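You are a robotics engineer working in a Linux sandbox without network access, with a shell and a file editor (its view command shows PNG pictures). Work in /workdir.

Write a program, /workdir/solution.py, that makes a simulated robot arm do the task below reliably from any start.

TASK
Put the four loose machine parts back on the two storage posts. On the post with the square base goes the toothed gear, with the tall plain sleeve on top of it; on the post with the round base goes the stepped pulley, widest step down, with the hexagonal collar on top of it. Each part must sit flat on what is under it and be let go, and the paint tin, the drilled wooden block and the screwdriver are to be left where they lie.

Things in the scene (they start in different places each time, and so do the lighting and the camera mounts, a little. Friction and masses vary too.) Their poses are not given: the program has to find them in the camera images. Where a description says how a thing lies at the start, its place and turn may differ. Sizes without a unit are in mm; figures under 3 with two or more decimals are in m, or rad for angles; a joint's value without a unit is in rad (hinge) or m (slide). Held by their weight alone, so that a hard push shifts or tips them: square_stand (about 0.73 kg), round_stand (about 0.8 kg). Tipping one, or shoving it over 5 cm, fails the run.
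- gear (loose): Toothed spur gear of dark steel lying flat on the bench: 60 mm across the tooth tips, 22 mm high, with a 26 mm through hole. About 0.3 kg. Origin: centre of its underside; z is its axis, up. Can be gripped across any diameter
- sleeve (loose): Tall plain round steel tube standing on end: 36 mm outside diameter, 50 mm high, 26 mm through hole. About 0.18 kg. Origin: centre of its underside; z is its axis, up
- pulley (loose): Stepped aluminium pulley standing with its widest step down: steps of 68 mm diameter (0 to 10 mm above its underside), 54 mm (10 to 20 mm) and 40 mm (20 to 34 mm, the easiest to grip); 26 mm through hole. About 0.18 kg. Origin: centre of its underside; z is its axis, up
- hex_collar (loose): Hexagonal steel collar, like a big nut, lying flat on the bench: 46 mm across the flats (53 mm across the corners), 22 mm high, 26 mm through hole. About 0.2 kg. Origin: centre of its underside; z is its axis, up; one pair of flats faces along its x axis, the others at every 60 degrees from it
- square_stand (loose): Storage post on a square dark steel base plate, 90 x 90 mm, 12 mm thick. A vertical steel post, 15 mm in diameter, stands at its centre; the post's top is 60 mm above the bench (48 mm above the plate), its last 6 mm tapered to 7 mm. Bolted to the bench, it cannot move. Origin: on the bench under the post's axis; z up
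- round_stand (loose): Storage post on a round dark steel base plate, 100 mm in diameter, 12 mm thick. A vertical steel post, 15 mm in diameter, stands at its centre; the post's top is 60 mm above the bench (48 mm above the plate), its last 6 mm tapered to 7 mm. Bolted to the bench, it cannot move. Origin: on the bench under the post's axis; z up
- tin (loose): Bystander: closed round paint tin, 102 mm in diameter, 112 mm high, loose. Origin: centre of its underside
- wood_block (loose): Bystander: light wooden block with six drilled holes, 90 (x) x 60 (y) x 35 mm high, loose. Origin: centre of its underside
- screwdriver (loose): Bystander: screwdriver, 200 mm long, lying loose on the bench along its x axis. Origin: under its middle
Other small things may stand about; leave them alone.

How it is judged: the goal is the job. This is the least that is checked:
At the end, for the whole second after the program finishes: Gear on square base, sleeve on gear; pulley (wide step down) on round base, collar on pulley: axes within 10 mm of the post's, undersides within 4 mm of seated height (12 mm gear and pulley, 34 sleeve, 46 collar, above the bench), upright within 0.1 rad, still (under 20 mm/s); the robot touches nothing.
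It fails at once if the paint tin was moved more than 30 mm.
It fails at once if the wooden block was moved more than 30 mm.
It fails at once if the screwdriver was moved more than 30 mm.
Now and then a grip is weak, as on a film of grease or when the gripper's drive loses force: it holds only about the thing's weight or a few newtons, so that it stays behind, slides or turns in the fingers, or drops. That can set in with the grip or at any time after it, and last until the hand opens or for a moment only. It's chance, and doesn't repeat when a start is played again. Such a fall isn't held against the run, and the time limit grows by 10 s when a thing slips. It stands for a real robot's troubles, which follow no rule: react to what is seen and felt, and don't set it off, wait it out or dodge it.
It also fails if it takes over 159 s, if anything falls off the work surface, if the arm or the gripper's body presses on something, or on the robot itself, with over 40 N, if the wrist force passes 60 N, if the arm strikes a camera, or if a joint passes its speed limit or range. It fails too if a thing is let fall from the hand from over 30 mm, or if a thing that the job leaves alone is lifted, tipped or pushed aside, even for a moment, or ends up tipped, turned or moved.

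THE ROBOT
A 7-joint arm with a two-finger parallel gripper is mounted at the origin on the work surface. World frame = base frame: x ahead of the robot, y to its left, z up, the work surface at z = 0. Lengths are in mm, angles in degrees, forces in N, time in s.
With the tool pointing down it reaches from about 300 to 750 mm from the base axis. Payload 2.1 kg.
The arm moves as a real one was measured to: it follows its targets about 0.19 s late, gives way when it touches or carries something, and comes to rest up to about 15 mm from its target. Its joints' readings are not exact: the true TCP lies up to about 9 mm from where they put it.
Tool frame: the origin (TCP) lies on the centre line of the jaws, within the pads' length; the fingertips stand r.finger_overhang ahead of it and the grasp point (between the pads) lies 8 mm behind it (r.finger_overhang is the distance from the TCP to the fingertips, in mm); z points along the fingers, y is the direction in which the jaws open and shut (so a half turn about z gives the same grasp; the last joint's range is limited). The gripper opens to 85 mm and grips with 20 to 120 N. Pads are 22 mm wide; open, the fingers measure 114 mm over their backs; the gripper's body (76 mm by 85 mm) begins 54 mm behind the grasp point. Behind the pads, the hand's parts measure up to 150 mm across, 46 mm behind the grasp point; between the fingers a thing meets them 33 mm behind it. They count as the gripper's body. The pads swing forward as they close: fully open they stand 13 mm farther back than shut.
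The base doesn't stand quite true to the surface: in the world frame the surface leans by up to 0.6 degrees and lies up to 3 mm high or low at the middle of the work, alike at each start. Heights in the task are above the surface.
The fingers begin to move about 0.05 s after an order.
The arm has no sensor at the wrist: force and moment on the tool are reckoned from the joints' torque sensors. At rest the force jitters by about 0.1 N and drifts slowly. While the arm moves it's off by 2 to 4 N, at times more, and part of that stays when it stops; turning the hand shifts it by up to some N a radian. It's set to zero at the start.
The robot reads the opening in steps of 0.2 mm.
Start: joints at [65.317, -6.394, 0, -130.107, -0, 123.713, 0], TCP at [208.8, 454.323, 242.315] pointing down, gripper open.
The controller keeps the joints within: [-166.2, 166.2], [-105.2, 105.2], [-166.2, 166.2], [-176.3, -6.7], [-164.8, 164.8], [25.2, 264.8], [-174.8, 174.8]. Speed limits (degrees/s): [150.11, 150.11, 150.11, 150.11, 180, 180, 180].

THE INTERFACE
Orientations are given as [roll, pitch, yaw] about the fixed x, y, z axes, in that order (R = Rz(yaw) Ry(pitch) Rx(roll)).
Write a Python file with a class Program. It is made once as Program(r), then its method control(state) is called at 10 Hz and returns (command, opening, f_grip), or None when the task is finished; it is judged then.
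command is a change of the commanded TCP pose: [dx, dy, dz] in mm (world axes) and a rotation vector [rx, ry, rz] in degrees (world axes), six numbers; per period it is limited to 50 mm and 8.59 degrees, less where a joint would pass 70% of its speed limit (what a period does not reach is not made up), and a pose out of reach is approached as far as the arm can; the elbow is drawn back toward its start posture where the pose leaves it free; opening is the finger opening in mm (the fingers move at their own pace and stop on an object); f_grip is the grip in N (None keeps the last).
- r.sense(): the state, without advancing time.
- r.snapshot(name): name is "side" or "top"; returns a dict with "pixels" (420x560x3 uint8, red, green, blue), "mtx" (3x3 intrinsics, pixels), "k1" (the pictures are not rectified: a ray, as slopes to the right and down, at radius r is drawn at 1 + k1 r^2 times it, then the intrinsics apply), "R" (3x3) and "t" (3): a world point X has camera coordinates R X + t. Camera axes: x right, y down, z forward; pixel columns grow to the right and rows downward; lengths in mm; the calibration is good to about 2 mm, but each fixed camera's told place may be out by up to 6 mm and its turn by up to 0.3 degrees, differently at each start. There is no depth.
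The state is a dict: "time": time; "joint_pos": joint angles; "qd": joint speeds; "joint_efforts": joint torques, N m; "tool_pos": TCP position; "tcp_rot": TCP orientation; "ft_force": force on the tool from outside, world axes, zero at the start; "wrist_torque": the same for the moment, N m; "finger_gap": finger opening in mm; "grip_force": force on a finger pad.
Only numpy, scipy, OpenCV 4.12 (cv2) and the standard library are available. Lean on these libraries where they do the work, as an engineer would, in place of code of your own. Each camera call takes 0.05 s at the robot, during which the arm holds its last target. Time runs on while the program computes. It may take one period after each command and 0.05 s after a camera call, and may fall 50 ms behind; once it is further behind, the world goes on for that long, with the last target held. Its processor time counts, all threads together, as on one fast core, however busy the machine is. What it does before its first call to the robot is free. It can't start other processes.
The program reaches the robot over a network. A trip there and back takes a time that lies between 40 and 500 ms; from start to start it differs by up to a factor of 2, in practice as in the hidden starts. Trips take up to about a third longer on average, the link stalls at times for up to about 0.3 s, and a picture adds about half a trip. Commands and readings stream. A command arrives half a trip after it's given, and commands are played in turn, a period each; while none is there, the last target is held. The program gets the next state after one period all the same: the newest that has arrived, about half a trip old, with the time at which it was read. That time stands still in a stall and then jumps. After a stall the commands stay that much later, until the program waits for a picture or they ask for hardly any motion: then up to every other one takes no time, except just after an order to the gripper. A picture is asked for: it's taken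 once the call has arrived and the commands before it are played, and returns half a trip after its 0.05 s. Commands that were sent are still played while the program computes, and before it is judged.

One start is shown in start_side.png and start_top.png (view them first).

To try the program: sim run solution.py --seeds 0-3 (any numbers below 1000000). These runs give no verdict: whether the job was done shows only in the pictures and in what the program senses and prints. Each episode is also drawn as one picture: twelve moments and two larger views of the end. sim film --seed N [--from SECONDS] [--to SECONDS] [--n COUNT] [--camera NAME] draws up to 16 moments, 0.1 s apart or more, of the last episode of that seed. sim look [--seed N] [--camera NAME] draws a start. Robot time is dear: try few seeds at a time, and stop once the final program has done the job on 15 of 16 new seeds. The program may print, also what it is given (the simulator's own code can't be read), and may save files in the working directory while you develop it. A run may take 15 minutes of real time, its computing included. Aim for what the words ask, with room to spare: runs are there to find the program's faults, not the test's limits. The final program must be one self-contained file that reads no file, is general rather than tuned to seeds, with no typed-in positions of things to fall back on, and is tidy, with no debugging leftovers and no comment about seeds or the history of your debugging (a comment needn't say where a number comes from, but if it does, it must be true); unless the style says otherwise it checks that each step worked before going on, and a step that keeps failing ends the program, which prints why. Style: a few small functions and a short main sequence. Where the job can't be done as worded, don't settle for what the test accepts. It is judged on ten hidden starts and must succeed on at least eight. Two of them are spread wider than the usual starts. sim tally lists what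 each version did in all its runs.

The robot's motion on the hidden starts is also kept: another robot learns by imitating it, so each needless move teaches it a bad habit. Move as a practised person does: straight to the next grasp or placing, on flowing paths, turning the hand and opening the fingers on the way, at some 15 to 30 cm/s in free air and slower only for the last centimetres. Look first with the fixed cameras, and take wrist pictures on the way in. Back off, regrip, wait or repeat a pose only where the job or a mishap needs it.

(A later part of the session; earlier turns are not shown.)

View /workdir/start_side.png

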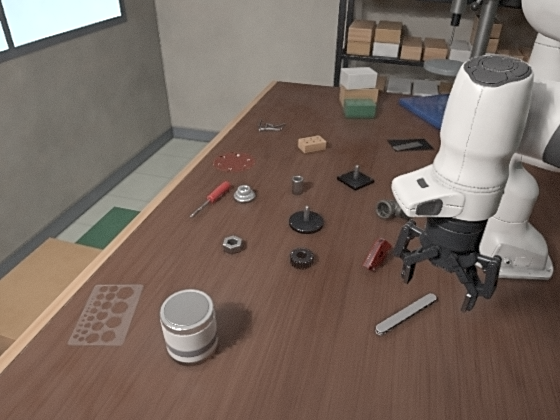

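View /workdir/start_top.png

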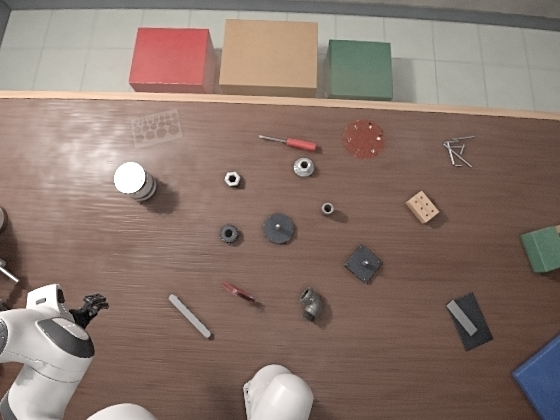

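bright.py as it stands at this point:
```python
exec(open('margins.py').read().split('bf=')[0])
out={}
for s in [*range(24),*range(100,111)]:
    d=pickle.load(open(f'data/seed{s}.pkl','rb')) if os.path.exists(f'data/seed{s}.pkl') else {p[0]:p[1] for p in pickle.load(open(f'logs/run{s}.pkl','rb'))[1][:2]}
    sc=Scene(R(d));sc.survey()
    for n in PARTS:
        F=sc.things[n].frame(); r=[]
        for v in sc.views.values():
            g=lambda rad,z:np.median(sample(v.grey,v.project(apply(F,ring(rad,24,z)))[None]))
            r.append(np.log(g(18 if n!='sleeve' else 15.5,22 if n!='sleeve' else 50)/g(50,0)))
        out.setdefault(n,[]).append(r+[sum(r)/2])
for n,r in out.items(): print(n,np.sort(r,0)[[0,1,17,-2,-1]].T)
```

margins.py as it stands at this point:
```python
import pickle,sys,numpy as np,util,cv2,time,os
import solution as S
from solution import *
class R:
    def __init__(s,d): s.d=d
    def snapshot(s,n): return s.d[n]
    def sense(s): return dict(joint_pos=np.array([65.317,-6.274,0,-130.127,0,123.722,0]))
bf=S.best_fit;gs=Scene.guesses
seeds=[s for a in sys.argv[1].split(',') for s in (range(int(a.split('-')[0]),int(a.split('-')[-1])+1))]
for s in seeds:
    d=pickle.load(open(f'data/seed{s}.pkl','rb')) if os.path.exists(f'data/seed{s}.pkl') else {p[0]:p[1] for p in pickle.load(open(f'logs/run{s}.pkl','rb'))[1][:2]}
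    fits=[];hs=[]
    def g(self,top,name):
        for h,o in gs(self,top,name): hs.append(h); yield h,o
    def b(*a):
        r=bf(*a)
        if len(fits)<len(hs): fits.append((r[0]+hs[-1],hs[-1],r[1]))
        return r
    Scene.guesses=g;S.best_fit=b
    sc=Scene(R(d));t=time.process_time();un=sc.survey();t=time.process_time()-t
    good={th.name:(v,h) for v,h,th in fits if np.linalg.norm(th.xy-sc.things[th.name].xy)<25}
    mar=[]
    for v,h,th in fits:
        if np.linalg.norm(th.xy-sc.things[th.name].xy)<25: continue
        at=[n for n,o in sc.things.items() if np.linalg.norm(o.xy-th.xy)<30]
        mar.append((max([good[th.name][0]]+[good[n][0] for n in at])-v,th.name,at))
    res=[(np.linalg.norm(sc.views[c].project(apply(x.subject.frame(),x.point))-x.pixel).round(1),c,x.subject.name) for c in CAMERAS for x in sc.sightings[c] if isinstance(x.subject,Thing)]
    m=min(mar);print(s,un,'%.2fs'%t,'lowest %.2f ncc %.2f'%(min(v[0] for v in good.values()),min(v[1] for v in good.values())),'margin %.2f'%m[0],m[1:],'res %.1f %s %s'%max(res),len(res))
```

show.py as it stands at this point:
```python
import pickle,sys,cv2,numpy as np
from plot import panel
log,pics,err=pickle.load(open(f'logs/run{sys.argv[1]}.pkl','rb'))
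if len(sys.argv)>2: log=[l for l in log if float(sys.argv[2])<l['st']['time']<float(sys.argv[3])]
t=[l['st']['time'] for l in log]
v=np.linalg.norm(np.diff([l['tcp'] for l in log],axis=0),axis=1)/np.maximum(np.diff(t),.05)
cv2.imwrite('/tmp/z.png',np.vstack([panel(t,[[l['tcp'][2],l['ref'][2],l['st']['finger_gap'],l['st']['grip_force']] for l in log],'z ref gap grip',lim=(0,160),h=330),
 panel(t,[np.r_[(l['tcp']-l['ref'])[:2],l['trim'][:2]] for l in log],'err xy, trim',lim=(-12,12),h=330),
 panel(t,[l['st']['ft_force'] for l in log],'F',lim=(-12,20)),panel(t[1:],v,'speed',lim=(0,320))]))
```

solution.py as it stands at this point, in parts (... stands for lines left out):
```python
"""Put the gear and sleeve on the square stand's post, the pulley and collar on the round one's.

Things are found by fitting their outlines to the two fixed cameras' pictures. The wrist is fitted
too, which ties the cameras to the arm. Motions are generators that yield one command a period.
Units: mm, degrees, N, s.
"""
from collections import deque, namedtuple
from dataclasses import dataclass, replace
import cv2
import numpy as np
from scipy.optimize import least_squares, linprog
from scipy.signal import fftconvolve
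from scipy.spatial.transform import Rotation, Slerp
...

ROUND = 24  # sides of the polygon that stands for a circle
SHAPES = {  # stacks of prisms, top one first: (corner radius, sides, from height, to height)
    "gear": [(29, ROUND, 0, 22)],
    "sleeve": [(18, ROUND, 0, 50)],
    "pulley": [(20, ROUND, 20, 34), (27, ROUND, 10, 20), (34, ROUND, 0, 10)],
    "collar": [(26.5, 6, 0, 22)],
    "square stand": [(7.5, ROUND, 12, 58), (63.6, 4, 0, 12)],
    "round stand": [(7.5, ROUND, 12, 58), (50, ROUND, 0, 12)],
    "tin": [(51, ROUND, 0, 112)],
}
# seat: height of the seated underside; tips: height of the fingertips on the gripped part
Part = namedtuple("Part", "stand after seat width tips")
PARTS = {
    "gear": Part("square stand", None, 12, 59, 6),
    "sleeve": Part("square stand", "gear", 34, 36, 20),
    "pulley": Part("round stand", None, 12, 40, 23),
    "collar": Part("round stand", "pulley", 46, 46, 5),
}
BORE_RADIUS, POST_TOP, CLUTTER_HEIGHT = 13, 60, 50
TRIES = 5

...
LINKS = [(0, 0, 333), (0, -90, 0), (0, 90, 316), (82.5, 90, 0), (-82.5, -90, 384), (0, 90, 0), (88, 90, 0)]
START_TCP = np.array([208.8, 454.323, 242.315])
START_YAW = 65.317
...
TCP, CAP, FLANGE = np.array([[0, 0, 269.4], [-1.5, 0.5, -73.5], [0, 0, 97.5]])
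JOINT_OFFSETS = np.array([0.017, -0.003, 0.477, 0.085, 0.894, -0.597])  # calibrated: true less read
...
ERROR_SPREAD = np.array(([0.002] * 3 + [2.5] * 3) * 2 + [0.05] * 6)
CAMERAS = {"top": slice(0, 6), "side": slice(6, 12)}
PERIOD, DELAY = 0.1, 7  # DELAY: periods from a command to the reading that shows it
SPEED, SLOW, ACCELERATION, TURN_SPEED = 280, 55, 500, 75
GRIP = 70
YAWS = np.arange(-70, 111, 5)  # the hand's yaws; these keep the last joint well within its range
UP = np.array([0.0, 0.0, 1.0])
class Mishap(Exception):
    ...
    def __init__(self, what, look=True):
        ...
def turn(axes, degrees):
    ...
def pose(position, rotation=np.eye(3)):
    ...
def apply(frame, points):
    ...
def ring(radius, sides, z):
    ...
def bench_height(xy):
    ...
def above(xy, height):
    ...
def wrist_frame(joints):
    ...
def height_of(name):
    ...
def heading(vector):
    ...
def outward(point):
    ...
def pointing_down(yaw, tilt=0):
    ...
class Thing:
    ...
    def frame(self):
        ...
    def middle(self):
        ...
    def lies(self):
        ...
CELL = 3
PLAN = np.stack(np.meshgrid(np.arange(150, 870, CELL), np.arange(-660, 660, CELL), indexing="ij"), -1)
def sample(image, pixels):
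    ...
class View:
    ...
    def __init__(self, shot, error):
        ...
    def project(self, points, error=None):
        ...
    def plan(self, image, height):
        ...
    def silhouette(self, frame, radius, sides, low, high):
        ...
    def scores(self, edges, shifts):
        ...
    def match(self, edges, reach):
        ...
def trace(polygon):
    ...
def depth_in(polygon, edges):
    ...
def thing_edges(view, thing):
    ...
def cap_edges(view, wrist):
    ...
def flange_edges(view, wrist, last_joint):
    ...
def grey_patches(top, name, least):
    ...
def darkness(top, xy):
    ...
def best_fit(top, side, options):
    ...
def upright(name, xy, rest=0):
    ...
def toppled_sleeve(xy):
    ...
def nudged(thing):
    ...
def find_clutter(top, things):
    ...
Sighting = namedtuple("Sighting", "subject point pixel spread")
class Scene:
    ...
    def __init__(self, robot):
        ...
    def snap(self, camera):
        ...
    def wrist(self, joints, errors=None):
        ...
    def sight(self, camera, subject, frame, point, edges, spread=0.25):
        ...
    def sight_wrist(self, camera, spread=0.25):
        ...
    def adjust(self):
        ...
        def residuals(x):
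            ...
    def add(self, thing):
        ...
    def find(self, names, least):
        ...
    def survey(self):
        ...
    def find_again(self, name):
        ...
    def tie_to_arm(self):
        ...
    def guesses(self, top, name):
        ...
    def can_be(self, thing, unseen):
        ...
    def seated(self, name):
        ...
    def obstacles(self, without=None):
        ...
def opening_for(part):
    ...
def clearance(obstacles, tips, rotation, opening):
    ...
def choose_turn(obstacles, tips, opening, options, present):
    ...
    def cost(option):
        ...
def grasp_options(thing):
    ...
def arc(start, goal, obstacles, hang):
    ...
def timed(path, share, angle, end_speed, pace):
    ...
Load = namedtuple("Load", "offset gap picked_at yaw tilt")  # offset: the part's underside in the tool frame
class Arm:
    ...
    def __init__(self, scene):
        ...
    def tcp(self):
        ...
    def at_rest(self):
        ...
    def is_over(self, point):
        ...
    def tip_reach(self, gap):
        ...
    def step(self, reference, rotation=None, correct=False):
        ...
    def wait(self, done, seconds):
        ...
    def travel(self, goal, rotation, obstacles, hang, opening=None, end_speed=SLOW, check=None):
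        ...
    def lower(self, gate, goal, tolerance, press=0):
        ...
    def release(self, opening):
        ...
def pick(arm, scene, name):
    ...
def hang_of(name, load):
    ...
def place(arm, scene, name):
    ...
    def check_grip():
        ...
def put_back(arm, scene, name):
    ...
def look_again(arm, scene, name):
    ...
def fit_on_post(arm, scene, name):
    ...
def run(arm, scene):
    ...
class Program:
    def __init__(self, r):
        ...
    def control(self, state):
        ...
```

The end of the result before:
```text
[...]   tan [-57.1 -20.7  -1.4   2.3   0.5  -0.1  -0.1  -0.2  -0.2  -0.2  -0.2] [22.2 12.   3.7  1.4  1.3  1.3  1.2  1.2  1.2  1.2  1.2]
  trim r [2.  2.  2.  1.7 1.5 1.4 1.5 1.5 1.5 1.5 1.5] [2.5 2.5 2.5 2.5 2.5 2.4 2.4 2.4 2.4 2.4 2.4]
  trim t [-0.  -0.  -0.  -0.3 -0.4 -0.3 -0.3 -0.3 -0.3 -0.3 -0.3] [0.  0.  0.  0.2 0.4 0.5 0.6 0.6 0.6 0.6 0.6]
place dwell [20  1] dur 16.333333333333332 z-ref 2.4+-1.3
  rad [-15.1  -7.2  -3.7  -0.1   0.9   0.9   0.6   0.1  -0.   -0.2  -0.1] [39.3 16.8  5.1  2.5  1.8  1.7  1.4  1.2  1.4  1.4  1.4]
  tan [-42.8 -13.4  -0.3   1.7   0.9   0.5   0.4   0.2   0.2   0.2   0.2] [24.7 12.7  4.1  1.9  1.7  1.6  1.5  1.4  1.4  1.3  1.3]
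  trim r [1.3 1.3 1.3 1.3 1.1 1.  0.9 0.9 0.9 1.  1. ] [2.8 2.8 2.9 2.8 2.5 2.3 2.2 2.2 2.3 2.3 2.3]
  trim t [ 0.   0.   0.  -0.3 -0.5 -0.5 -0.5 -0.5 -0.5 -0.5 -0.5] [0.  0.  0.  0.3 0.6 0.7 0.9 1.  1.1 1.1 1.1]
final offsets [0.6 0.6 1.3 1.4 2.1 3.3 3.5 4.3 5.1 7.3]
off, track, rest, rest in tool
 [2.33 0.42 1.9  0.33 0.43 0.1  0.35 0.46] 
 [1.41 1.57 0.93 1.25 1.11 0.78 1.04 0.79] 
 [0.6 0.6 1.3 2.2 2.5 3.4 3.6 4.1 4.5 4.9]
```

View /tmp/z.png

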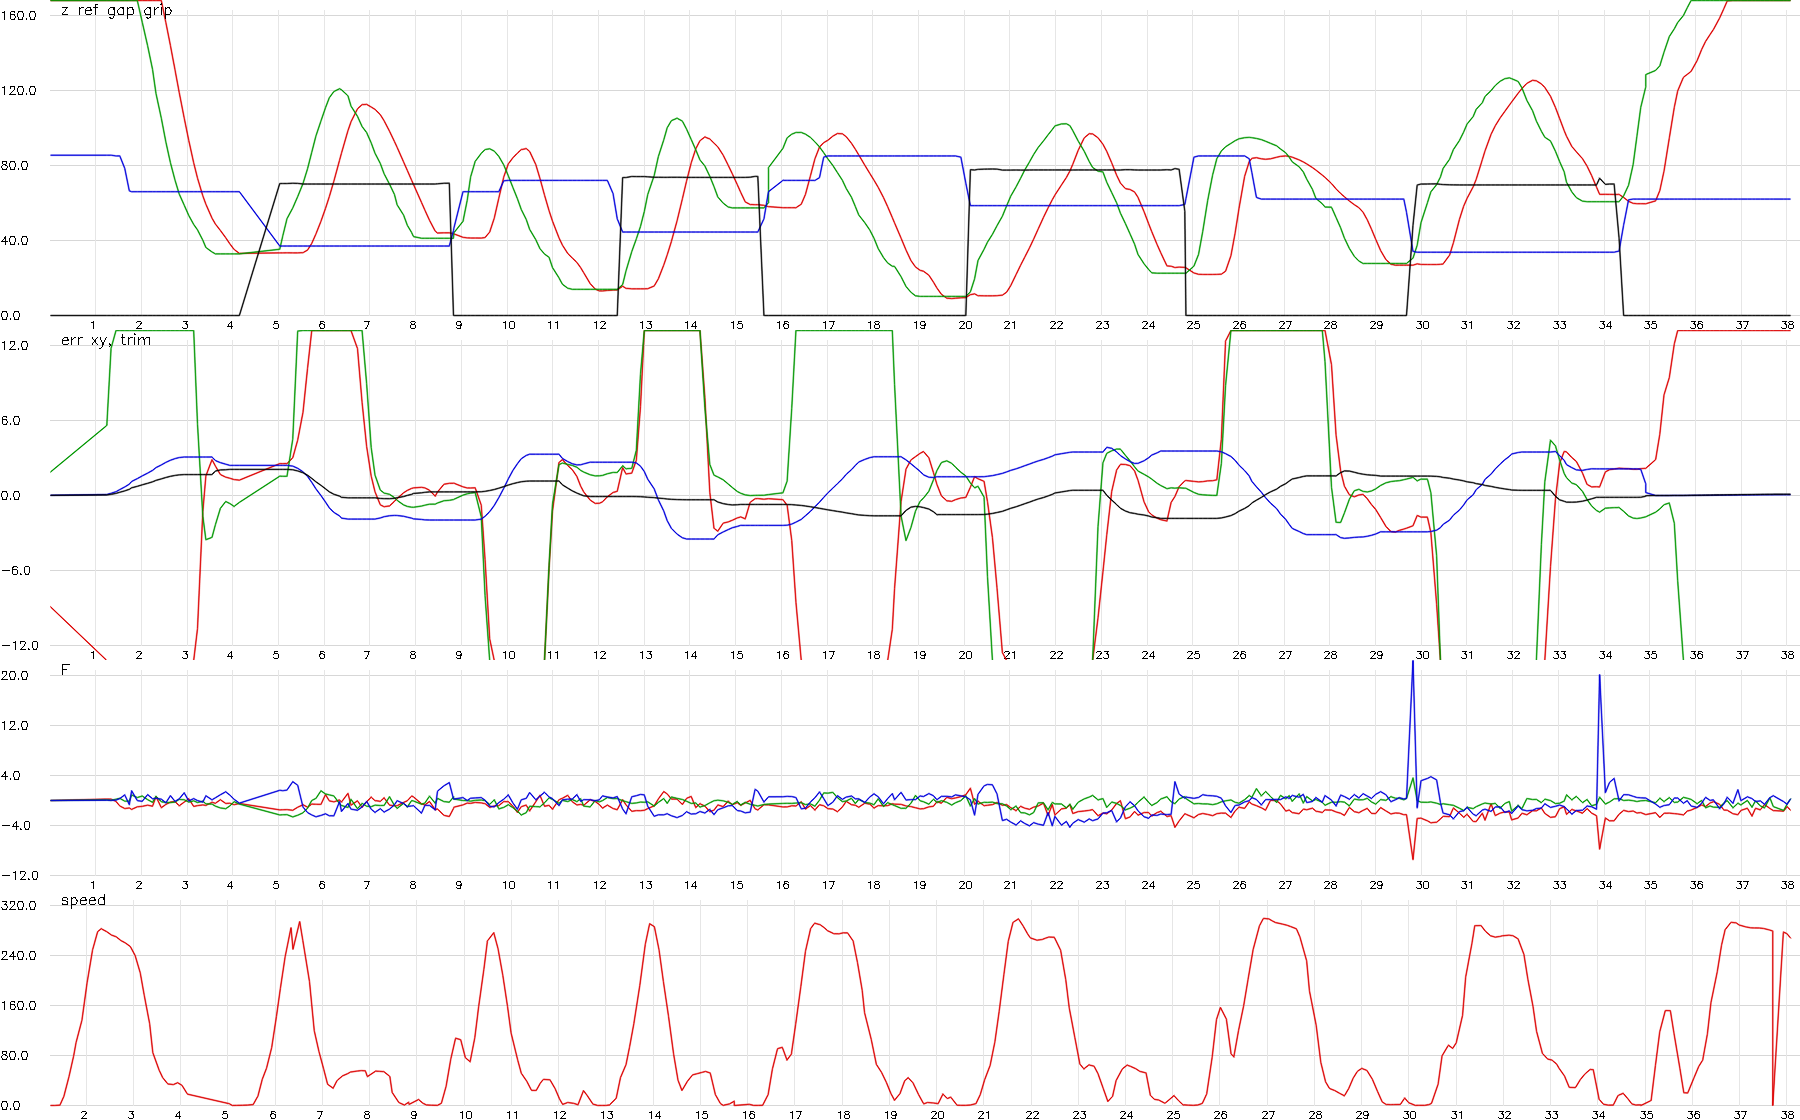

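```bash
cd /workdir; cat > safe.py <<'E'
exec(open('margins.py').read().split('bf=')[0])
seeds=[s for a in sys.argv[1].split(',') for s in (range(int(a.split('-')[0]),int(a.split('-')[-1])+1))]
ims=[]
for s in seeds:
    log,pics,err=pickle.load(open(f'logs/run{s}.pkl','rb'))
    sc=Scene(R({p[0]:p[1] for p in pics[:2]}));sc.survey();arm=Arm(sc);sc.robot.finger_overhang=11
    tin=sc.things['tin'];T=apply(tin.frame(),ring(51,90,112));C=np.c_[sc.clutter,np.full(len(sc.clutter),45.)]
    m=[1e3,1e3,1e3]
    for l in log[5:]:
        Rm=turn('xyz',l['st']['tcp_rot']);g=min(l['st']['finger_gap'],85);tips=l['tcp']+Rm[:,2]*arm.tip_reach(g)
        O=[np.r_[xy,0]+ring(SHAPES[n][0][0],24,rest+height_of(n)) for n,(xy,rest) in l['things'].items() if n!='tin' and np.linalg.norm(xy-tips[:2])>45 and not (l['open']==0 and n in PARTS and rest==0 and False)]
        for k,P in enumerate((T,C)): m[k]=min(m[k],clearance(P[np.linalg.norm(P[:,:2]-tips[:2],axis=1)<200],tips,Rm,g))
    shift=[np.linalg.norm(a) for a in [View(pics[-2][1],err[:6]).match(thing_edges(View(pics[-2][1],err[:6]),t),3)[1]-View(pics[0][1],err[:6]).match(thing_edges(View(pics[0][1],err[:6]),t),3)[1] for t in (tin,sc.things['square stand'],sc.things['round stand'])]]
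    print(s,'tin at',tin.xy.round(),'room tin %.0f clutter %.0f'%tuple(m[:2]),'px moved tin/stands',np.round(shift,1))
    a,b=(cv2.GaussianBlur(np.float32(p[1]['pixels']),(0,0),.7)[100:360,70:490] for p in (pics[0],pics[-2]))
    ims.append(np.uint8(np.clip(128+2*(b-a*np.median(b/(a+1e-3))),0,255)))
cv2.imwrite('/tmp/z.png',util.grid(ims,4))
E
python3 safe.py 0,2,10,14-23,107,109,110
```

View /tmp/z.png

```bash
cd /workdir; cat solution.py; awk 'length>120' solution.py | wc -l
```

```text
0 tin at [617. 499.] room tin 107 clutter 0 px moved tin/stands [0.4 1.2 0.2]
2 tin at [567. 421.] room tin 23 clutter 51 px moved tin/stands [0.  0.4 0.8]
10 tin at [584. 418.] room tin 17 clutter 23 px moved tin/stands [0.  0.4 0.2]
14 tin at [545. 452.] room tin 45 clutter 42 px moved tin/stands [0.2 0.9 1.2]
15 tin at [556. 422.] room tin 26 clutter 35 px moved tin/stands [0.1 1.7 0.6]
16 tin at [600. 447.] room tin 109 clutter 20 px moved tin/stands [0.  1.  0.7]
17 tin at [601. 423.] room tin 74 clutter 69 px moved tin/stands [0.  0.7 0.3]
18 tin at [608. 428.] room tin 87 clutter 33 px moved tin/stands [0.2 1.4 0.6]
19 tin at [630. 487.] room tin 1000 clutter 28 px moved tin/stands [0.2 1.7 0.6]
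20 tin at [599. 466.] room tin 106 clutter 34 px moved tin/stands [0.2 1.2 0.7]
21 tin at [627. 477.] room tin 111 clutter 44 px moved tin/stands [0.  0.6 1.3]
22 tin at [614. 443.] room tin 66 clutter 22 px moved tin/stands [0.  0.4 1.6]
23 tin at [590. 486.] room tin 115 clutter 18 px moved tin/stands [0.3 0.  1. ]
107 tin at [578. 474.] room tin 29 clutter 34 px moved tin/stands [0.  1.4 0.2]
109 tin at [586. 501.] room tin 52 clutter 127 px moved tin/stands [0.  0.8 0. ]
110 tin at [574. 502.] room tin 174 clutter 30 px moved tin/stands [0.2 1.9 0.3]
```

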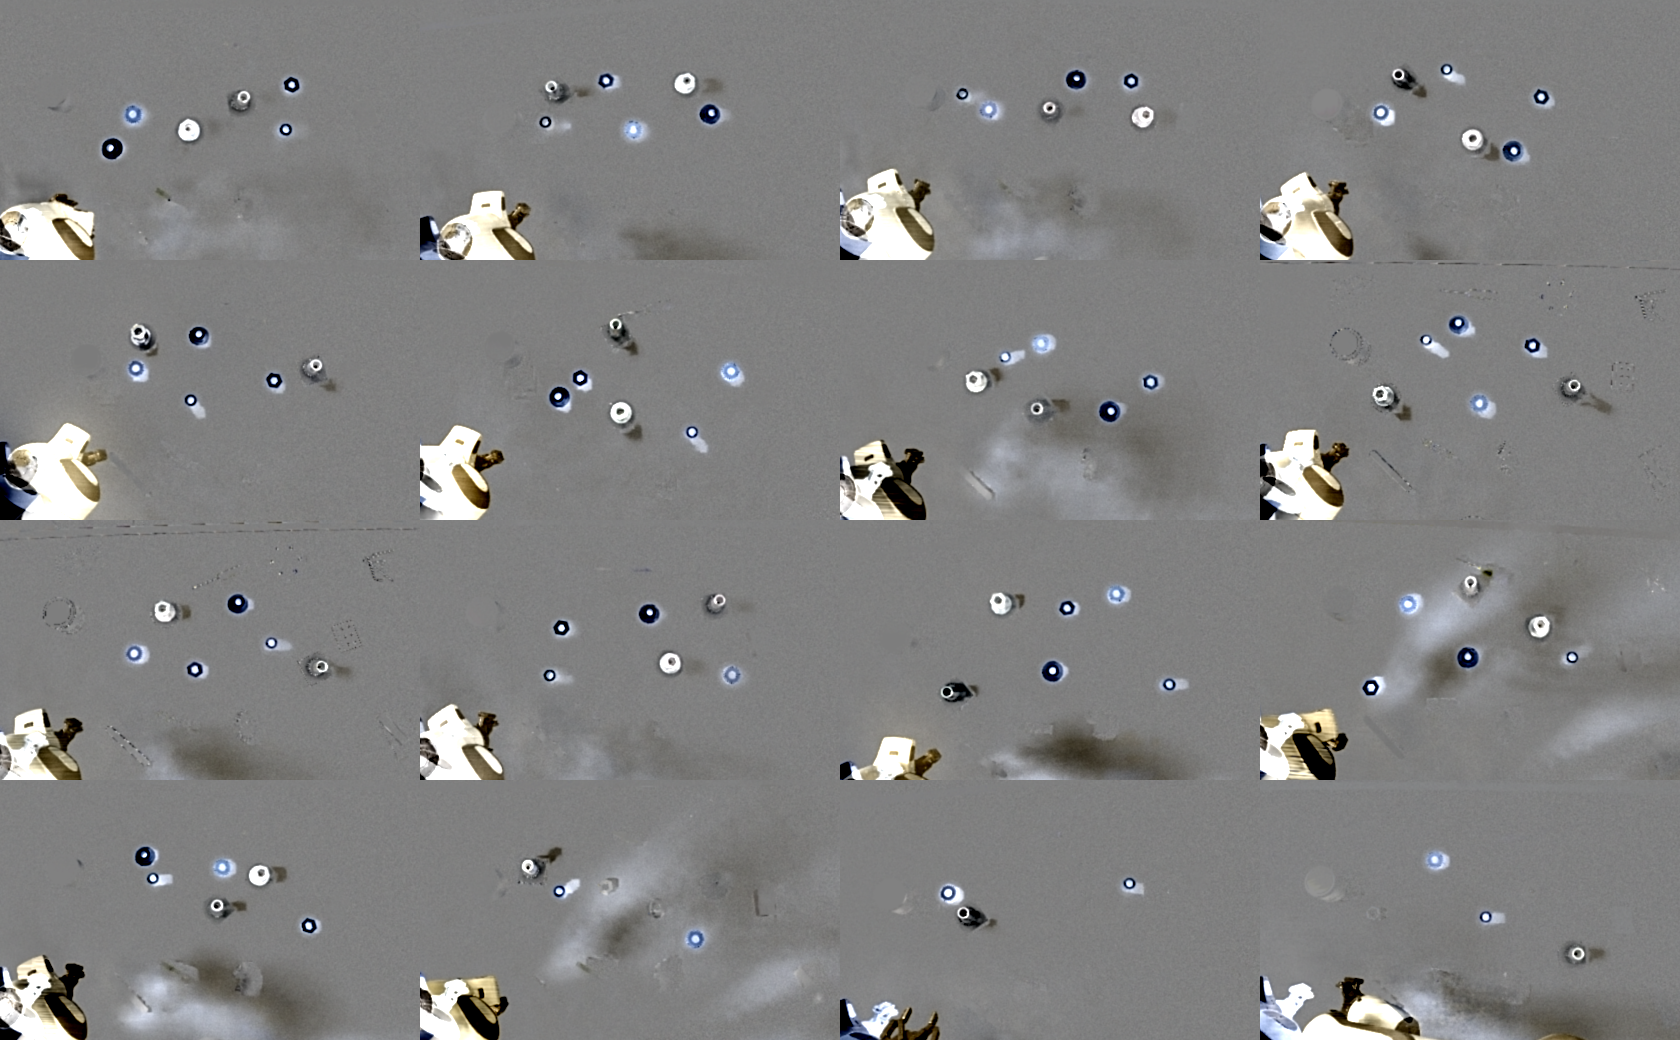

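```text
"""Put the gear and sleeve on the square stand's post, the pulley and collar on the round one's.

Things are found by fitting their outlines to the two fixed cameras' pictures. The wrist is fitted
too, which ties the cameras to the arm. Motions are generators that yield one command a period.
Units: mm, degrees, N, s.
"""
from collections import deque, namedtuple
from dataclasses import dataclass, replace

import cv2
import numpy as np
from scipy.optimize import least_squares, linprog
from scipy.signal import fftconvolve
from scipy.spatial.transform import Rotation, Slerp

# ---------------------------------------------------------------------------------- the job

ROUND = 24  # sides of the polygon that stands for a circle
SHAPES = {  # stacks of prisms, top one first: (corner radius, sides, from height, to height)
    "gear": [(29, ROUND, 0, 22)],
    "sleeve": [(18, ROUND, 0, 50)],
    "pulley": [(20, ROUND, 20, 34), (27, ROUND, 10, 20), (34, ROUND, 0, 10)],
    "collar": [(26.5, 6, 0, 22)],
    "square stand": [(7.5, ROUND, 12, 58), (63.6, 4, 0, 12)],
    "round stand": [(7.5, ROUND, 12, 58), (50, ROUND, 0, 12)],
    "tin": [(51, ROUND, 0, 112)],
}
# seat: height of the seated underside; tips: height of the fingertips on the gripped part
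Part = namedtuple("Part", "stand after seat width tips")
PARTS = {
    "gear": Part("square stand", None, 12, 59, 6),
    "sleeve": Part("square stand", "gear", 34, 36, 20),
    "pulley": Part("round stand", None, 12, 40, 23),
    "collar": Part("round stand", "pulley", 46, 46, 5),
}
BORE_RADIUS, POST_TOP, CLUTTER_HEIGHT = 13, 60, 50
TRIES = 5

# ---------------------------------------------------------------------------------- the robot

LINKS = [(0, 0, 333), (0, -90, 0), (0, 90, 316), (82.5, 90, 0), (-82.5, -90, 384), (0, 90, 0), (88, 90, 0)]
START_TCP = np.array([208.8, 454.323, 242.315])
START_YAW = 65.317
# Points in the wrist frame: the TCP, the dark cap on top of the wrist, the white flange's rim.
TCP, CAP, FLANGE = np.array([[0, 0, 269.4], [-1.5, 0.5, -73.5], [0, 0, 97.5]])
JOINT_OFFSETS = np.array([0.017, -0.003, 0.477, 0.085, 0.894, -0.597])  # calibrated: true less read
# Errors estimated in each run: either camera's turn (rad) and shift, then six joints' further offsets.
ERROR_SPREAD = np.array(([0.002] * 3 + [2.5] * 3) * 2 + [0.05] * 6)
CAMERAS = {"top": slice(0, 6), "side": slice(6, 12)}
PERIOD, DELAY = 0.1, 7  # DELAY: periods from a command to the reading that shows it
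SPEED, SLOW, ACCELERATION, TURN_SPEED = 280, 55, 500, 75
GRIP = 70
YAWS = np.arange(-70, 111, 5)  # the hand's yaws; these keep the last joint well within its range
UP = np.array([0.0, 0.0, 1.0])


class Mishap(Exception):
    """A step did not work. `look` says whether the part or its stand may have moved."""

    def __init__(self, what, look=True):
        super().__init__(what)
        self.look = look


# ---------------------------------------------------------------------------------- geometry

def turn(axes, degrees):
    return Rotation.from_euler(axes, degrees, degrees=True).as_matrix()


def pose(position, rotation=np.eye(3)):
    return np.block([[rotation, np.reshape(position, (3, 1))], [0, 0, 0, 1]])


def apply(frame, points):
    return np.asarray(points) @ frame[:3, :3].T + frame[:3, 3]


def ring(radius, sides, z):
    angles = (np.arange(sides) + 0.5) * 2 * np.pi / sides
    return np.c_[radius * np.cos(angles), radius * np.sin(angles), np.full(sides, z)]


def bench_height(xy):
    """The work surface's calibrated height in the world frame."""
    return -0.32 + 0.0044 * (xy[0] - 520) + 0.005 * xy[1]


def above(xy, height):
    return np.array([xy[0], xy[1], bench_height(xy) + height])


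def wrist_frame(joints):
    """The frame of the last joint at its zero, from the first six joints."""
    frame = np.eye(4)
    for (a, twist, d), angle in zip(LINKS, [*joints[:6], 0]):
        (ct, c), (st, s) = np.cos(np.radians([twist, angle])), np.sin(np.radians([twist, angle]))
        frame = frame @ [[c, -s, 0, a], [s * ct, c * ct, -st, -d * st], [s * st, c * st, ct, d * ct], [0, 0, 0, 1]]
    return frame


def height_of(name):
    return SHAPES[name][0][3]


def heading(vector):
    return np.degrees(np.arctan2(vector[1], vector[0]))


def outward(point):
    """The level unit vector from the robot's base toward a point."""
    return np.r_[point[:2], 0] / np.linalg.norm(point[:2])


def pointing_down(yaw, tilt=0):
    """The hand's orientation; `tilt` is about the direction in which the jaws close."""
    return turn("xyz", [180, tilt, yaw])


@dataclass(eq=False)
class Thing:
    name: str
    xy: np.ndarray
    rotation: np.ndarray
    rest: float = 0.0  # height of its origin above the bench

    def frame(self):
        return pose(above(self.xy, self.rest), self.rotation)

    def middle(self):
        return apply(self.frame(), height_of(self.name) / 2 * UP)

    def lies(self):
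        return self.rotation[2, 2] < 0.5


# ---------------------------------------------------------------------------------- pictures

CELL = 3
PLAN = np.stack(np.meshgrid(np.arange(150, 870, CELL), np.arange(-660, 660, CELL), indexing="ij"), -1)


def sample(image, pixels):
    return cv2.remap(image, np.float32(pixels), None, cv2.INTER_LINEAR)


class View:
    """A picture and its camera. `error` is the camera's estimated turn and shift."""

    def __init__(self, shot, error):
        self.shot, self.error = shot, error
        red, green, blue = cv2.split(np.float32(shot["pixels"]))
        self.grey = (red + green + blue) / 3
        warmth = red - (green + blue) / 2
        self.redness = warmth / (self.grey + 15)
        layers = cv2.merge([40 * np.log(self.grey + 25), 150 * warmth / (self.grey + 50)])
        self.slopes = np.dstack([cv2.Sobel(layers, -1, *axis, scale=1 / 8) for axis in ((1, 0), (0, 1))])

    def project(self, points, error=None):
        error = self.error if error is None else error
        rotation = cv2.Rodrigues(error[:3])[0]
        local = (points @ np.transpose(self.shot["R"]) + self.shot["t"]) @ rotation.T + error[3:]
        rays = local[..., :2] / local[..., 2:]
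        rays *= 1 + self.shot["k1"] * np.sum(rays ** 2, -1, keepdims=True)
        return rays * np.diag(self.shot["mtx"])[:2] + self.shot["mtx"][:2, 2]

    def plan(self, image, height):
        """The image laid out on the PLAN grid, true to scale at the given height."""
        return sample(image, self.project(np.dstack([PLAN, np.full(PLAN.shape[:2], height)])))

    def silhouette(self, frame, radius, sides, low, high):
        corners = apply(frame, np.r_[ring(radius, sides, low), ring(radius, sides, high)])
        return cv2.convexHull(np.float32(self.project(corners)))[:, 0]

    def scores(self, edges, shifts):
        """How well the edges lie on the picture's own at each shift, from 0 to about 0.5."""
        slopes = sample(self.slopes, np.float32(shifts)[:, None] + np.float32(edges[:, :2]))
        nu, nv = np.float32(edges[:, 2:].T)
        light_u, colour_u, light_v, colour_v = cv2.split(slopes)
        across = cv2.magnitude(light_u * nu + light_v * nv, colour_u * nu + colour_v * nv)
        along = cv2.magnitude(light_u * nv - light_v * nu, colour_u * nv - colour_v * nu)
        return np.mean((across - along) / (across + along + 6), 1)

    def match(self, edges, reach):
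        """The best score of the edges within `reach` pixels, and the shift that gives it."""
        best = np.zeros(2)
        for count, step in ((round(reach / 0.75), 0.75), (2, 0.2)):
            shifts = best + step * np.mgrid[-count:count + 1, -count:count + 1].reshape(2, -1).T
            scores = self.scores(edges, shifts)
            best = shifts[scores.argmax()]
        return scores.max(), best


def trace(polygon):
    """Edge points a pixel apart round a polygon, as rows of (u, v, normal u, normal v)."""
    sides = np.roll(polygon, -1, 0) - polygon
    lengths = np.linalg.norm(sides, axis=1) + 1e-9
    ends = np.cumsum(lengths)
    travelled = np.arange(0, ends[-1])
    i = np.searchsorted(ends, travelled)
    along = sides[i] / lengths[i, None]
    return np.c_[polygon[i] + along * (travelled - ends[i] + lengths[i])[:, None], along[:, 1], -along[:, 0]]


def depth_in(polygon, edges):
    """How far each edge point lies inside a convex hull (negative outside)."""
    sides = np.roll(polygon, -1, 0) - polygon
    normals = sides[:, ::-1] * [1, -1] / np.linalg.norm(sides, axis=1, keepdims=True)
    return np.min(np.sum(polygon * normals, 1) - edges[:, :2] @ normals.T, 1)


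def thing_edges(view, thing):
    """The edges of a thing that the camera should see."""
    frame, found, covers = thing.frame(), [], []
    for radius, sides, low, high in SHAPES[thing.name]:
        outline = view.silhouette(frame, radius, sides, low, high)
        rim = trace(view.project(apply(frame, ring(radius, sides, high))))
        edges = np.r_[trace(outline), rim[depth_in(outline, rim) > 1.5]]
        if thing.name in PARTS and not covers:
            edges = np.r_[edges, trace(view.project(apply(frame, ring(BORE_RADIUS, ROUND, high))))]
        for cover in covers:
            edges = edges[depth_in(cover, edges) < -0.5]
        found.append(edges)
        covers.append(outline)
    return np.concatenate(found)


def cap_edges(view, wrist):
    """The rim of the wrist's sloping cap, as seen from above."""
    rim = ring(34, ROUND, 0)
    return trace(view.project(apply(wrist, CAP + rim + 0.25 * rim[:, :1] * UP)))


def flange_edges(view, wrist, last_joint):
    """The flange's lower rim and the gripper body's flanks, as seen from the side."""
    frame = wrist @ pose(FLANGE, turn("z", last_joint + 45))
    flange, body, neck = (view.silhouette(frame, radius, 2 * ROUND, low, high)
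                          for radius, low, high in ((43.5, -25, 0), (37, 0, 52), (40, -60, -25)))
    handle = view.silhouette(frame @ pose([50, 0, 0]), 36, ROUND, -25, 0)
    rim, flanks = trace(flange), trace(body)
    edges = np.r_[rim[(depth_in(neck, rim) < -4) & (rim[:, 3] > -0.3)],
                  flanks[(depth_in(flange, flanks) < -1) & (abs(flanks[:, 3]) < 0.3)]]
    return edges[depth_in(handle, edges) < -1]


def grey_patches(top, name, least):
    """Places where the brown bench shows a grey patch of a thing's size, with their correlation."""
    radius, sides, _, height = SHAPES[name][-1]
    redness = np.clip(top.plan(top.redness, 0.8 * height), 0, 0.35)
    radius *= np.sqrt(np.sinc(2 / sides))  # of the circle with the same area
    count = int((radius + 14) / CELL)
    distance = np.float32(CELL * np.hypot(*np.mgrid[-count:count + 1, -count:count + 1]))
    window = np.float32((distance < radius + 14) & (distance > (BORE_RADIUS if name in PARTS else -1)))
    window /= window.sum()
    disc = np.clip((distance - radius) / 8, -0.5, 0.5)
    disc -= np.sum(disc * window)
    disc *= window / np.sqrt(np.sum(disc ** 2 * window))
    mean, square, product = (fftconvolve(image, np.float32(kernel), "same")
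                             for image, kernel in ((redness, window), (redness ** 2, window), (redness, disc)))
    correlation = product / np.sqrt(square - mean ** 2 + 0.02 ** 2)
    for _ in range(8):
        _, best, _, (column, row) = cv2.minMaxLoc(correlation)
        if best > least:
            yield best, PLAN[row, column].copy()
        cv2.circle(correlation, (column, row), int(50 / CELL), -1, -1)


def darkness(top, xy):
    """Positive if a part at xy has a dark face like the gear's, negative if a bright one."""
    face, bench = (np.median(sample(top.grey, top.project(above(xy, 0) + ring(radius, ROUND, z))[None]))
                   for radius, z in ((18, 22), (50, 0)))
    return np.clip(0.35 - np.log((face + 1) / (bench + 1)), -0.3, 0.3)


def best_fit(top, side, options):
    """Of the guesses at a thing, the one that fits the pictures best, moved into place; and its score."""
    score, shift, thing = max(((*top.match(thing_edges(top, t), 1.5), t) for t in options), key=lambda fit: fit[0])
    origin, *axes = top.project(above(thing.xy, thing.rest) + [[0, 0, 0], [1, 0, 0], [0, 1, 0]])
    thing.xy = thing.xy + np.linalg.solve(np.transpose(axes - origin), shift)
    return score + side.match(thing_edges(side, thing), 4.5)[0], thing


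def upright(name, xy, rest=0):
    """Guesses at a thing standing upright, in each turn that looks different."""
    sides = SHAPES[name][-1][1]
    return [Thing(name, xy, turn("z", yaw), rest) for yaw in (np.arange(0, 360 / sides, 10) if sides < ROUND else [0])]


def toppled_sleeve(xy):
    """Guesses at the sleeve lying on its side with its middle at xy."""
    turns = [turn("yz", [90, yaw]) for yaw in range(0, 360, 10)]
    return [Thing("sleeve", xy - height_of("sleeve") / 2 * rotation[:2, 2], rotation, 18) for rotation in turns]


def nudged(thing):
    """Guesses turned a little from a thing's present pose."""
    return [replace(thing, rotation=turn("z", yaw) @ thing.rotation) for yaw in range(-4, 5, 2)]


def find_clutter(top, things):
    """Points of the plan that differ from the bench around them and are none of the known things."""
    layers = [400 * top.plan(top.redness, 15) + 40, 90 * np.log(top.plan(top.grey, 15) + 25) - 280]
    layers = [np.uint8(np.clip(layer, 0, 255)) for layer in layers]
    redder, brighter = (np.int16(layer) - cv2.medianBlur(layer, 81) for layer in layers)
    known = np.zeros(top.grey.shape, np.uint8)
    for thing in things:
        for radius, sides, low, high in SHAPES[thing.name]:
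            cv2.fillConvexPoly(known, np.int32(top.silhouette(thing.frame(), radius + 10, sides, low, high).round()), 1)
    odd = ((redder < -28) | (redder > 55) | (brighter > 35)) & (top.plan(known, 15) == 0)
    _, labels, stats, _ = cv2.connectedComponentsWithStats(np.uint8(odd))
    return PLAN[odd & (stats[labels, cv2.CC_STAT_AREA] > 15)]


# ---------------------------------------------------------------------------------- the scene

# subject: a Thing, or the joint readings that place the wrist; spread: in pixels
Sighting = namedtuple("Sighting", "subject point pixel spread")


class Scene:
    """Where things are, with the errors of the cameras and joints that best explain the pictures."""

    def __init__(self, robot):
        self.robot = robot
        self.errors = np.zeros(18)
        self.things = {}
        self.clutter = np.zeros((0, 2))
        self.sightings = {camera: [] for camera in CAMERAS}
        self.views = {}
        self.tied = False

    def snap(self, camera):
        self.views[camera] = View(self.robot.snapshot(camera), self.errors[CAMERAS[camera]])
        return self.views[camera]

    def wrist(self, joints, errors=None):
        errors = self.errors if errors is None else errors
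        return wrist_frame(joints[:6] + JOINT_OFFSETS + errors[12:])

    def sight(self, camera, subject, frame, point, edges, spread=0.25):
        """Note where a point on the subject shows; say whether its edges were found."""
        view = self.views[camera]
< truncated lines 343-477 >
...at leaves the hand room and needs little turning."""
    near = obstacles[np.linalg.norm(obstacles[:, :2] - tips[:2], axis=1) < 120 + 2 * obstacles[:, 2]]

    def cost(option):
        yaw, rotation = option[0], pointing_down(*option)
        room = min(clearance(near, tips, rotation, opening), 20)
        reach = np.linalg.norm((tips - TCP[2] * rotation[:, 2])[:2])  # of the wrist
        strain = 3 * max(0, 450 - reach, reach - 700) + 3 * max(0, abs(yaw - heading(tips)) + abs(option[1]) - 125)
        return abs(yaw - heading(present[:, 0])) + 0.3 * abs(yaw - 30) + 0.7 * (20 - room) ** 2 + strain

    return min(options, key=cost)


def grasp_options(thing):
    """The (yaw, tilt) at which a part can be gripped.

    A toppled sleeve is taken with the hand tilted by 45 degrees: the opposite tilt stands it up.
    """
    if thing.lies():
        yaw = (heading(thing.rotation[:, 2]) - heading(thing.xy) + 90) % 180 + heading(thing.xy) - 90
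        return [(yaw, -45), (yaw, 45)]
    if thing.name == "collar":
        yaw = (heading(thing.rotation[:, 1]) - YAWS[0]) % 60 + YAWS[0]
        return [(yaw + 60 * flat, 0) for flat in range(3)]
    return [(yaw, 0) for yaw in YAWS]


def arc(start, goal, obstacles, hang):
    """The lowest smooth path over the obstacles that leaves upward and arrives downward.

    `hang` is how far the hand or its load reaches below the TCP. Returns the path's points and
    the share of the level distance covered at each.
    """
    u = np.linspace(0, 1, 41)
    bezier = np.c_[(1 - u) ** 3, 3 * u * (1 - u) ** 2, 3 * u ** 2 * (1 - u), u ** 3]
    share = bezier[:, 2] + bezier[:, 3]
    track = (start + np.outer(share, goal - start))[:, :2]
    distance = np.linalg.norm(track[:, None] - obstacles[:, :2], axis=2)
    under_fingers = np.max((distance < 62) * obstacles[:, 2], 1) + hang
    under_knuckles = np.max((distance < 90) * obstacles[:, 2], 1) - 25
    floor = np.maximum(under_fingers, under_knuckles) + 15
    bow = min(20, np.linalg.norm(track[-1] - track[0]) / 3)
    controls = linprog(np.ones(4), np.r_[-bezier, [[1, -1, 0, 0], [0, 0, -1, 1]]],
                       -np.r_[floor, bow * (floor[0] > start[2]), bow],
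                       bounds=[(start[2], None), (0, None), (0, None), (goal[2], None)]).x
    curve = np.c_[track, bezier @ controls]
    path = np.r_[np.linspace(start, curve[0], 12), curve, np.linspace(curve[-1], goal, 12)]
    keep = np.r_[True, np.linalg.norm(np.diff(path, axis=0), axis=1) > 1e-3]
    return path[keep], np.pad(share, 12, "edge")[keep]


def timed(path, share, angle, end_speed, pace):
    """The path and the share of the turn at each period, within the speed limits."""
    steps = np.linalg.norm(np.diff(path, axis=0), axis=1)
    length = np.r_[0, np.cumsum(steps)]
    bend = np.linalg.norm(np.gradient(np.gradient(path, length, axis=0), length, axis=0), axis=1)
    limit = np.minimum(np.sqrt(ACCELERATION / (bend + 1e-9)), TURN_SPEED / (angle * np.gradient(share, length) + 1e-9))
    limit = np.r_[0, np.clip(limit[1:-1], 1, SPEED), end_speed]
    speed = pace * np.sqrt(np.min(limit ** 2 + 2 * ACCELERATION * abs(length[:, None] - length), 1))
    times = np.r_[0, np.cumsum(2 * steps / (speed[1:] + speed[:-1]))]
    ticks = np.linspace(0, times[-1], int(times[-1] / PERIOD) + 2)[1:]
    return np.transpose([np.interp(ticks, times, column) for column in (*path.T, share)])


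# ---------------------------------------------------------------------------------- moving

Load = namedtuple("Load", "offset gap picked_at yaw tilt")  # offset: the part's underside in the tool frame


class Arm:
    """Steers the true TCP along a reference, making up for joint offsets and friction."""

    def __init__(self, scene):
        self.scene, self.state = scene, None
        self.command = self.reference = START_TCP
        self.rotation = pointing_down(START_YAW)
        self.opening, self.load = 85, None
        self.drag, self.trim = 0.0, np.zeros(3)
        self.history = deque([(self.reference, self.trim)] * DELAY, DELAY)

    def tcp(self):
        return apply(self.scene.wrist(self.state["joint_pos"]), TCP)

    def at_rest(self):
        return np.abs(self.state["qd"]).max() < 1.5

    def is_over(self, point):
        return np.linalg.norm(self.reference[:2] - point[:2]) < 10

    def tip_reach(self, gap):
        """How far the fingertips stand ahead of the TCP; they swing back as they open."""
        return self.scene.robot.finger_overhang - 57 + np.sqrt(57 ** 2 - (gap / 2 - 5.5) ** 2)

    def step(self, reference, rotation=None, correct=False):
        """Give one period's command. With `correct`, a sideways error is trimmed out."""
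        if self.load and self.state["finger_gap"] < self.load.gap - 10:
            self.load = None
            raise Mishap("it slipped out of the fingers")
        rotation = self.rotation if rotation is None else rotation
        old_reference, old_trim = self.history[0]
        if correct and np.linalg.norm((reference - old_reference)[:2]) < 1:
            wanted = old_trim + (reference - self.tcp()) * [1, 1, 0]
            self.trim = np.clip(self.trim + 0.12 * (wanted - self.trim), -15, 15)
        # Joint friction holds the hand inward on the way down and outward on the way up.
        self.drag = np.clip(self.drag - 0.6 * (reference[2] - self.reference[2]), -3, 6.5 if self.load else 5)
        command = reference + self.trim + self.drag * outward(reference) + self.state["tool_pos"] - self.tcp()
        twist = Rotation.from_matrix(rotation @ self.rotation.T).as_rotvec(degrees=True)
        change = np.r_[command - self.command, twist]
        self.command, self.reference, self.rotation = command, reference, rotation
        self.history.append((reference, self.trim))
        yield change, self.opening, GRIP

    def wait(self, done, seconds):
        """Hold still until done(); say whether that came in time."""
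        for _ in range(round(seconds / PERIOD)):
            if done():
                break
            yield from self.step(self.reference)
        return done()

    def travel(self, goal, rotation, obstacles, hang, opening=None, end_speed=SLOW, check=None):
        """Fly in one arc to `goal`, turning the hand and setting the fingers on the way."""
        ends = Rotation.from_matrix([self.rotation, rotation])
        angle = np.degrees((ends[1] * ends[0].inv()).magnitude())
        pace = 1 if max(self.rotation[2, 2], rotation[2, 2]) < -0.9 else 0.35  # tilting swings the whole arm
        reaching = np.clip((goal - self.reference) @ outward(goal) / 100, -1, 1)
        old_trim, new_trim = self.trim, 3.5 * reaching * outward(goal)  # friction leaves a reach short
        for *point, share in timed(*arc(self.reference, goal, obstacles, hang), angle, end_speed, pace):
            if check:
                check()
            if opening and share > 0.05:
                self.opening = opening
            self.trim = old_trim + share * (new_trim - old_trim)
            yield from self.step(np.array(point), Slerp([0, 1], ends)(min(share, 1)).as_matrix())

    def lower(self, gate, goal, tolerance, press=0):
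        """Go straight down to the height `goal`, past `gate` only once in line with the path.

        Stops early on meeting something, and returns the height that was left to go.
        """
        forces = deque([self.state["ft_force"][2]], 10)
        in_line = False
        for _ in range(50):
            tcp, push = self.tcp(), self.state["ft_force"][2] - np.median(forces)
            overdue = all(reference[2] < goal - press + 0.1 for reference, _ in self.history)
            if max(tcp[2], self.reference[2]) < goal + 3 or push > 15 or (self.at_rest() and (push > 6 or overdue)):
                return tcp[2] - goal
            forces.append(self.state["ft_force"][2])
            in_line = in_line or np.linalg.norm((tcp - self.reference)[:2]) < tolerance
            left = self.reference[2] - (goal - press if in_line else gate)
            drop = np.clip(min(0.4 * left + 1, left), 0, SLOW * PERIOD)
            yield from self.step(self.reference - drop * UP, correct=True)
        if np.linalg.norm(self.state["tool_pos"] - self.command) > 25:  # a command was cut short
            self.command, self.reference = self.state["tool_pos"], self.tcp()
            self.rotation = turn("xyz", self.state["tcp_rot"])
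        raise Mishap("the hand would not come into line", look=False)

    def release(self, opening):
        """Stop pressing and open the fingers."""
        self.load, self.opening = None, opening
        yield from self.step(np.r_[self.reference[:2], max(self.reference[2], self.tcp()[2] - 4)])
        if not (yield from self.wait(lambda: self.state["finger_gap"] > opening - 20, 3)):
            raise Mishap("the fingers did not open")


# ---------------------------------------------------------------------------------- the steps

def pick(arm, scene, name):
    """Fly to a part and grip it."""
    part, thing = PARTS[name], scene.things[name]
    obstacles, opening = scene.obstacles(name), opening_for(part)
    yaw, tilt = choose_turn(obstacles, above(thing.middle(), thing.rest + (-10 if thing.lies() else part.tips)),
                            opening, grasp_options(thing), arm.rotation)
    rotation = pointing_down(yaw, tilt)
    past_middle = 8 if thing.lies() else height_of(name) / 2 - part.tips
    grasp = thing.middle() + (past_middle - arm.tip_reach(part.width)) * rotation[:, 2]
    entry = grasp + (height_of(name) - part.tips) * UP
    if not arm.is_over(entry):
        yield from arm.travel(entry + 15 * UP, rotation, obstacles, arm.tip_reach(0), opening)
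    if (yield from arm.lower(entry[2], grasp[2], 8)) > 5:
        raise Mishap("a finger met something on the way down")
    arm.opening = 0
    yield from arm.step(arm.reference)
    if not scene.tied:
        scene.tie_to_arm()
    yield from arm.wait(lambda: arm.state["grip_force"] > 1, 2)
    firm = yield from arm.wait(lambda: arm.state["grip_force"] > GRIP / 2, 0.3)
    gap = arm.state["finger_gap"]
    fits = part.width - 8 < gap < part.width + 4
    if not (firm and fits):
        yield from arm.release(opening)
        raise Mishap(f"the fingers closed to {gap:.0f} mm, " + ("firmly" if firm else "weakly"), look=not fits)
    middle = (thing.middle() - arm.tcp()) @ arm.rotation * [1, 0, 1]  # closing centres it between the pads
    underside = middle - height_of(name) / 2 * UP @ pointing_down(0, -tilt)
    arm.load = Load(underside, gap, arm.tcp(), heading(arm.rotation[:, 0]), tilt)


def hang_of(name, load):
    """How far below the TCP a carried part may reach, should it slide in the fingers."""
    return load.offset[2] + height_of(name) - PARTS[name].tips - 10


def place(arm, scene, name):
    """Carry the gripped part to its post, lower it onto its seat and let go."""
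    part, load = PARTS[name], arm.load
    post, obstacles = scene.things[part.stand].xy, scene.obstacles(name)
    beside = obstacles[(np.linalg.norm(obstacles[:, :2] - post, axis=1) > 40) & (obstacles[:, 2] > 20)]
    options = [(yaw, -load.tilt) for yaw in (load.yaw, *YAWS)]
    rotation = pointing_down(*choose_turn(beside, above(post, part.seat + part.tips), opening_for(part), options, arm.rotation))
    entry, seat = (above(post, height) - rotation @ load.offset for height in (POST_TOP, part.seat))

    def check_grip():
        if arm.state["grip_force"] < GRIP / 4 and np.linalg.norm(arm.tcp() - load.picked_at) < 20:
            raise Mishap("the grip went weak", look=False)

    yield from arm.travel(entry + 25 * UP, rotation, obstacles, hang_of(name, load), check=check_grip)
    left = yield from arm.lower(entry[2] + 3, seat[2], 5, press=3)
    # A part that has slid in the fingers is seated early; one that stops below the post's top is on it.
    if left > min(POST_TOP - part.seat - 3, 25):
        raise Mishap(f"it stopped {left:.0f} mm above its seat")
    yield from arm.release(opening_for(part))
    scene.things[name] = Thing(name, post, np.eye(3), part.seat)
    if left > 6:
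        raise Mishap(f"it was let go {left:.0f} mm early")


def put_back(arm, scene, name):
    """Set the gripped part down where it was picked up."""
    load = arm.load
    if not arm.is_over(load.picked_at):
        yield from arm.travel(load.picked_at + 30 * UP, pointing_down(load.yaw, load.tilt), scene.obstacles(name), hang_of(name, load))
    yield from arm.lower(load.picked_at[2] + 25, load.picked_at[2], 8, press=3)
    thing = scene.things[name]
    scene.things[name] = Thing(name, thing.xy + (arm.tcp() - load.picked_at)[:2], thing.rotation, thing.rest)
    yield from arm.release(opening_for(PARTS[name]))


def look_again(arm, scene, name):
    """Swing the arm out of the cameras' way and find a part anew; say whether it was seen."""
    yield from arm.release(opening_for(PARTS[name]))  # emptied fingers may have closed on the post
    rotation = pointing_down(np.clip(heading(arm.rotation[:, 0]), -30, 70))
    for lookout in (turn("z", heading(arm.tcp()) - 40) @ [470, 0, 170], START_TCP):
        yield from arm.travel(lookout, rotation, scene.obstacles(), arm.tip_reach(0), end_speed=0)
        if scene.find_again(name):
            return True
    return False


def fit_on_post(arm, scene, name):
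    """Get one part onto its post, trying again after a mishap; return why that failed, or None."""
    look = False
    for _ in range(TRIES):
        try:
            if arm.load:
                yield from put_back(arm, scene, name)
            if look and not (yield from look_again(arm, scene, name)):
                return "is not to be seen in a pose in which it can be gripped"
            if not scene.seated(name):
                yield from pick(arm, scene, name)
                yield from place(arm, scene, name)
            return None
        except Mishap as mishap:
            print(f"{name}: {mishap}")
            look = mishap.look
    return f"is not on its post after {TRIES} tries"


def run(arm, scene):
    missing = [name for name in scene.survey() if name != "tin"]
    if missing:
        print("Stopped: could not find the", ", ".join(missing))
        return
    todo = list(PARTS)
    while todo:
        ready = [name for name in todo if PARTS[name].after not in todo]
        name = min(ready, key=lambda name: np.linalg.norm(scene.things[name].xy - arm.reference[:2]))
        failure = yield from fit_on_post(arm, scene, name)
        if failure:
            print(f"Stopped: the {name} {failure}")
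            return
        todo.remove(name)
    yield from arm.travel(arm.reference + 70 * UP, arm.rotation, scene.obstacles(), arm.tip_reach(0), end_speed=0)
    print("All four parts are on their posts")


class Program:
    def __init__(self, r):
        scene = Scene(r)
        self.arm = Arm(scene)
        self.steps = run(self.arm, scene)

    def control(self, state):
        self.arm.state = state
        return next(self.steps, None)
3
```

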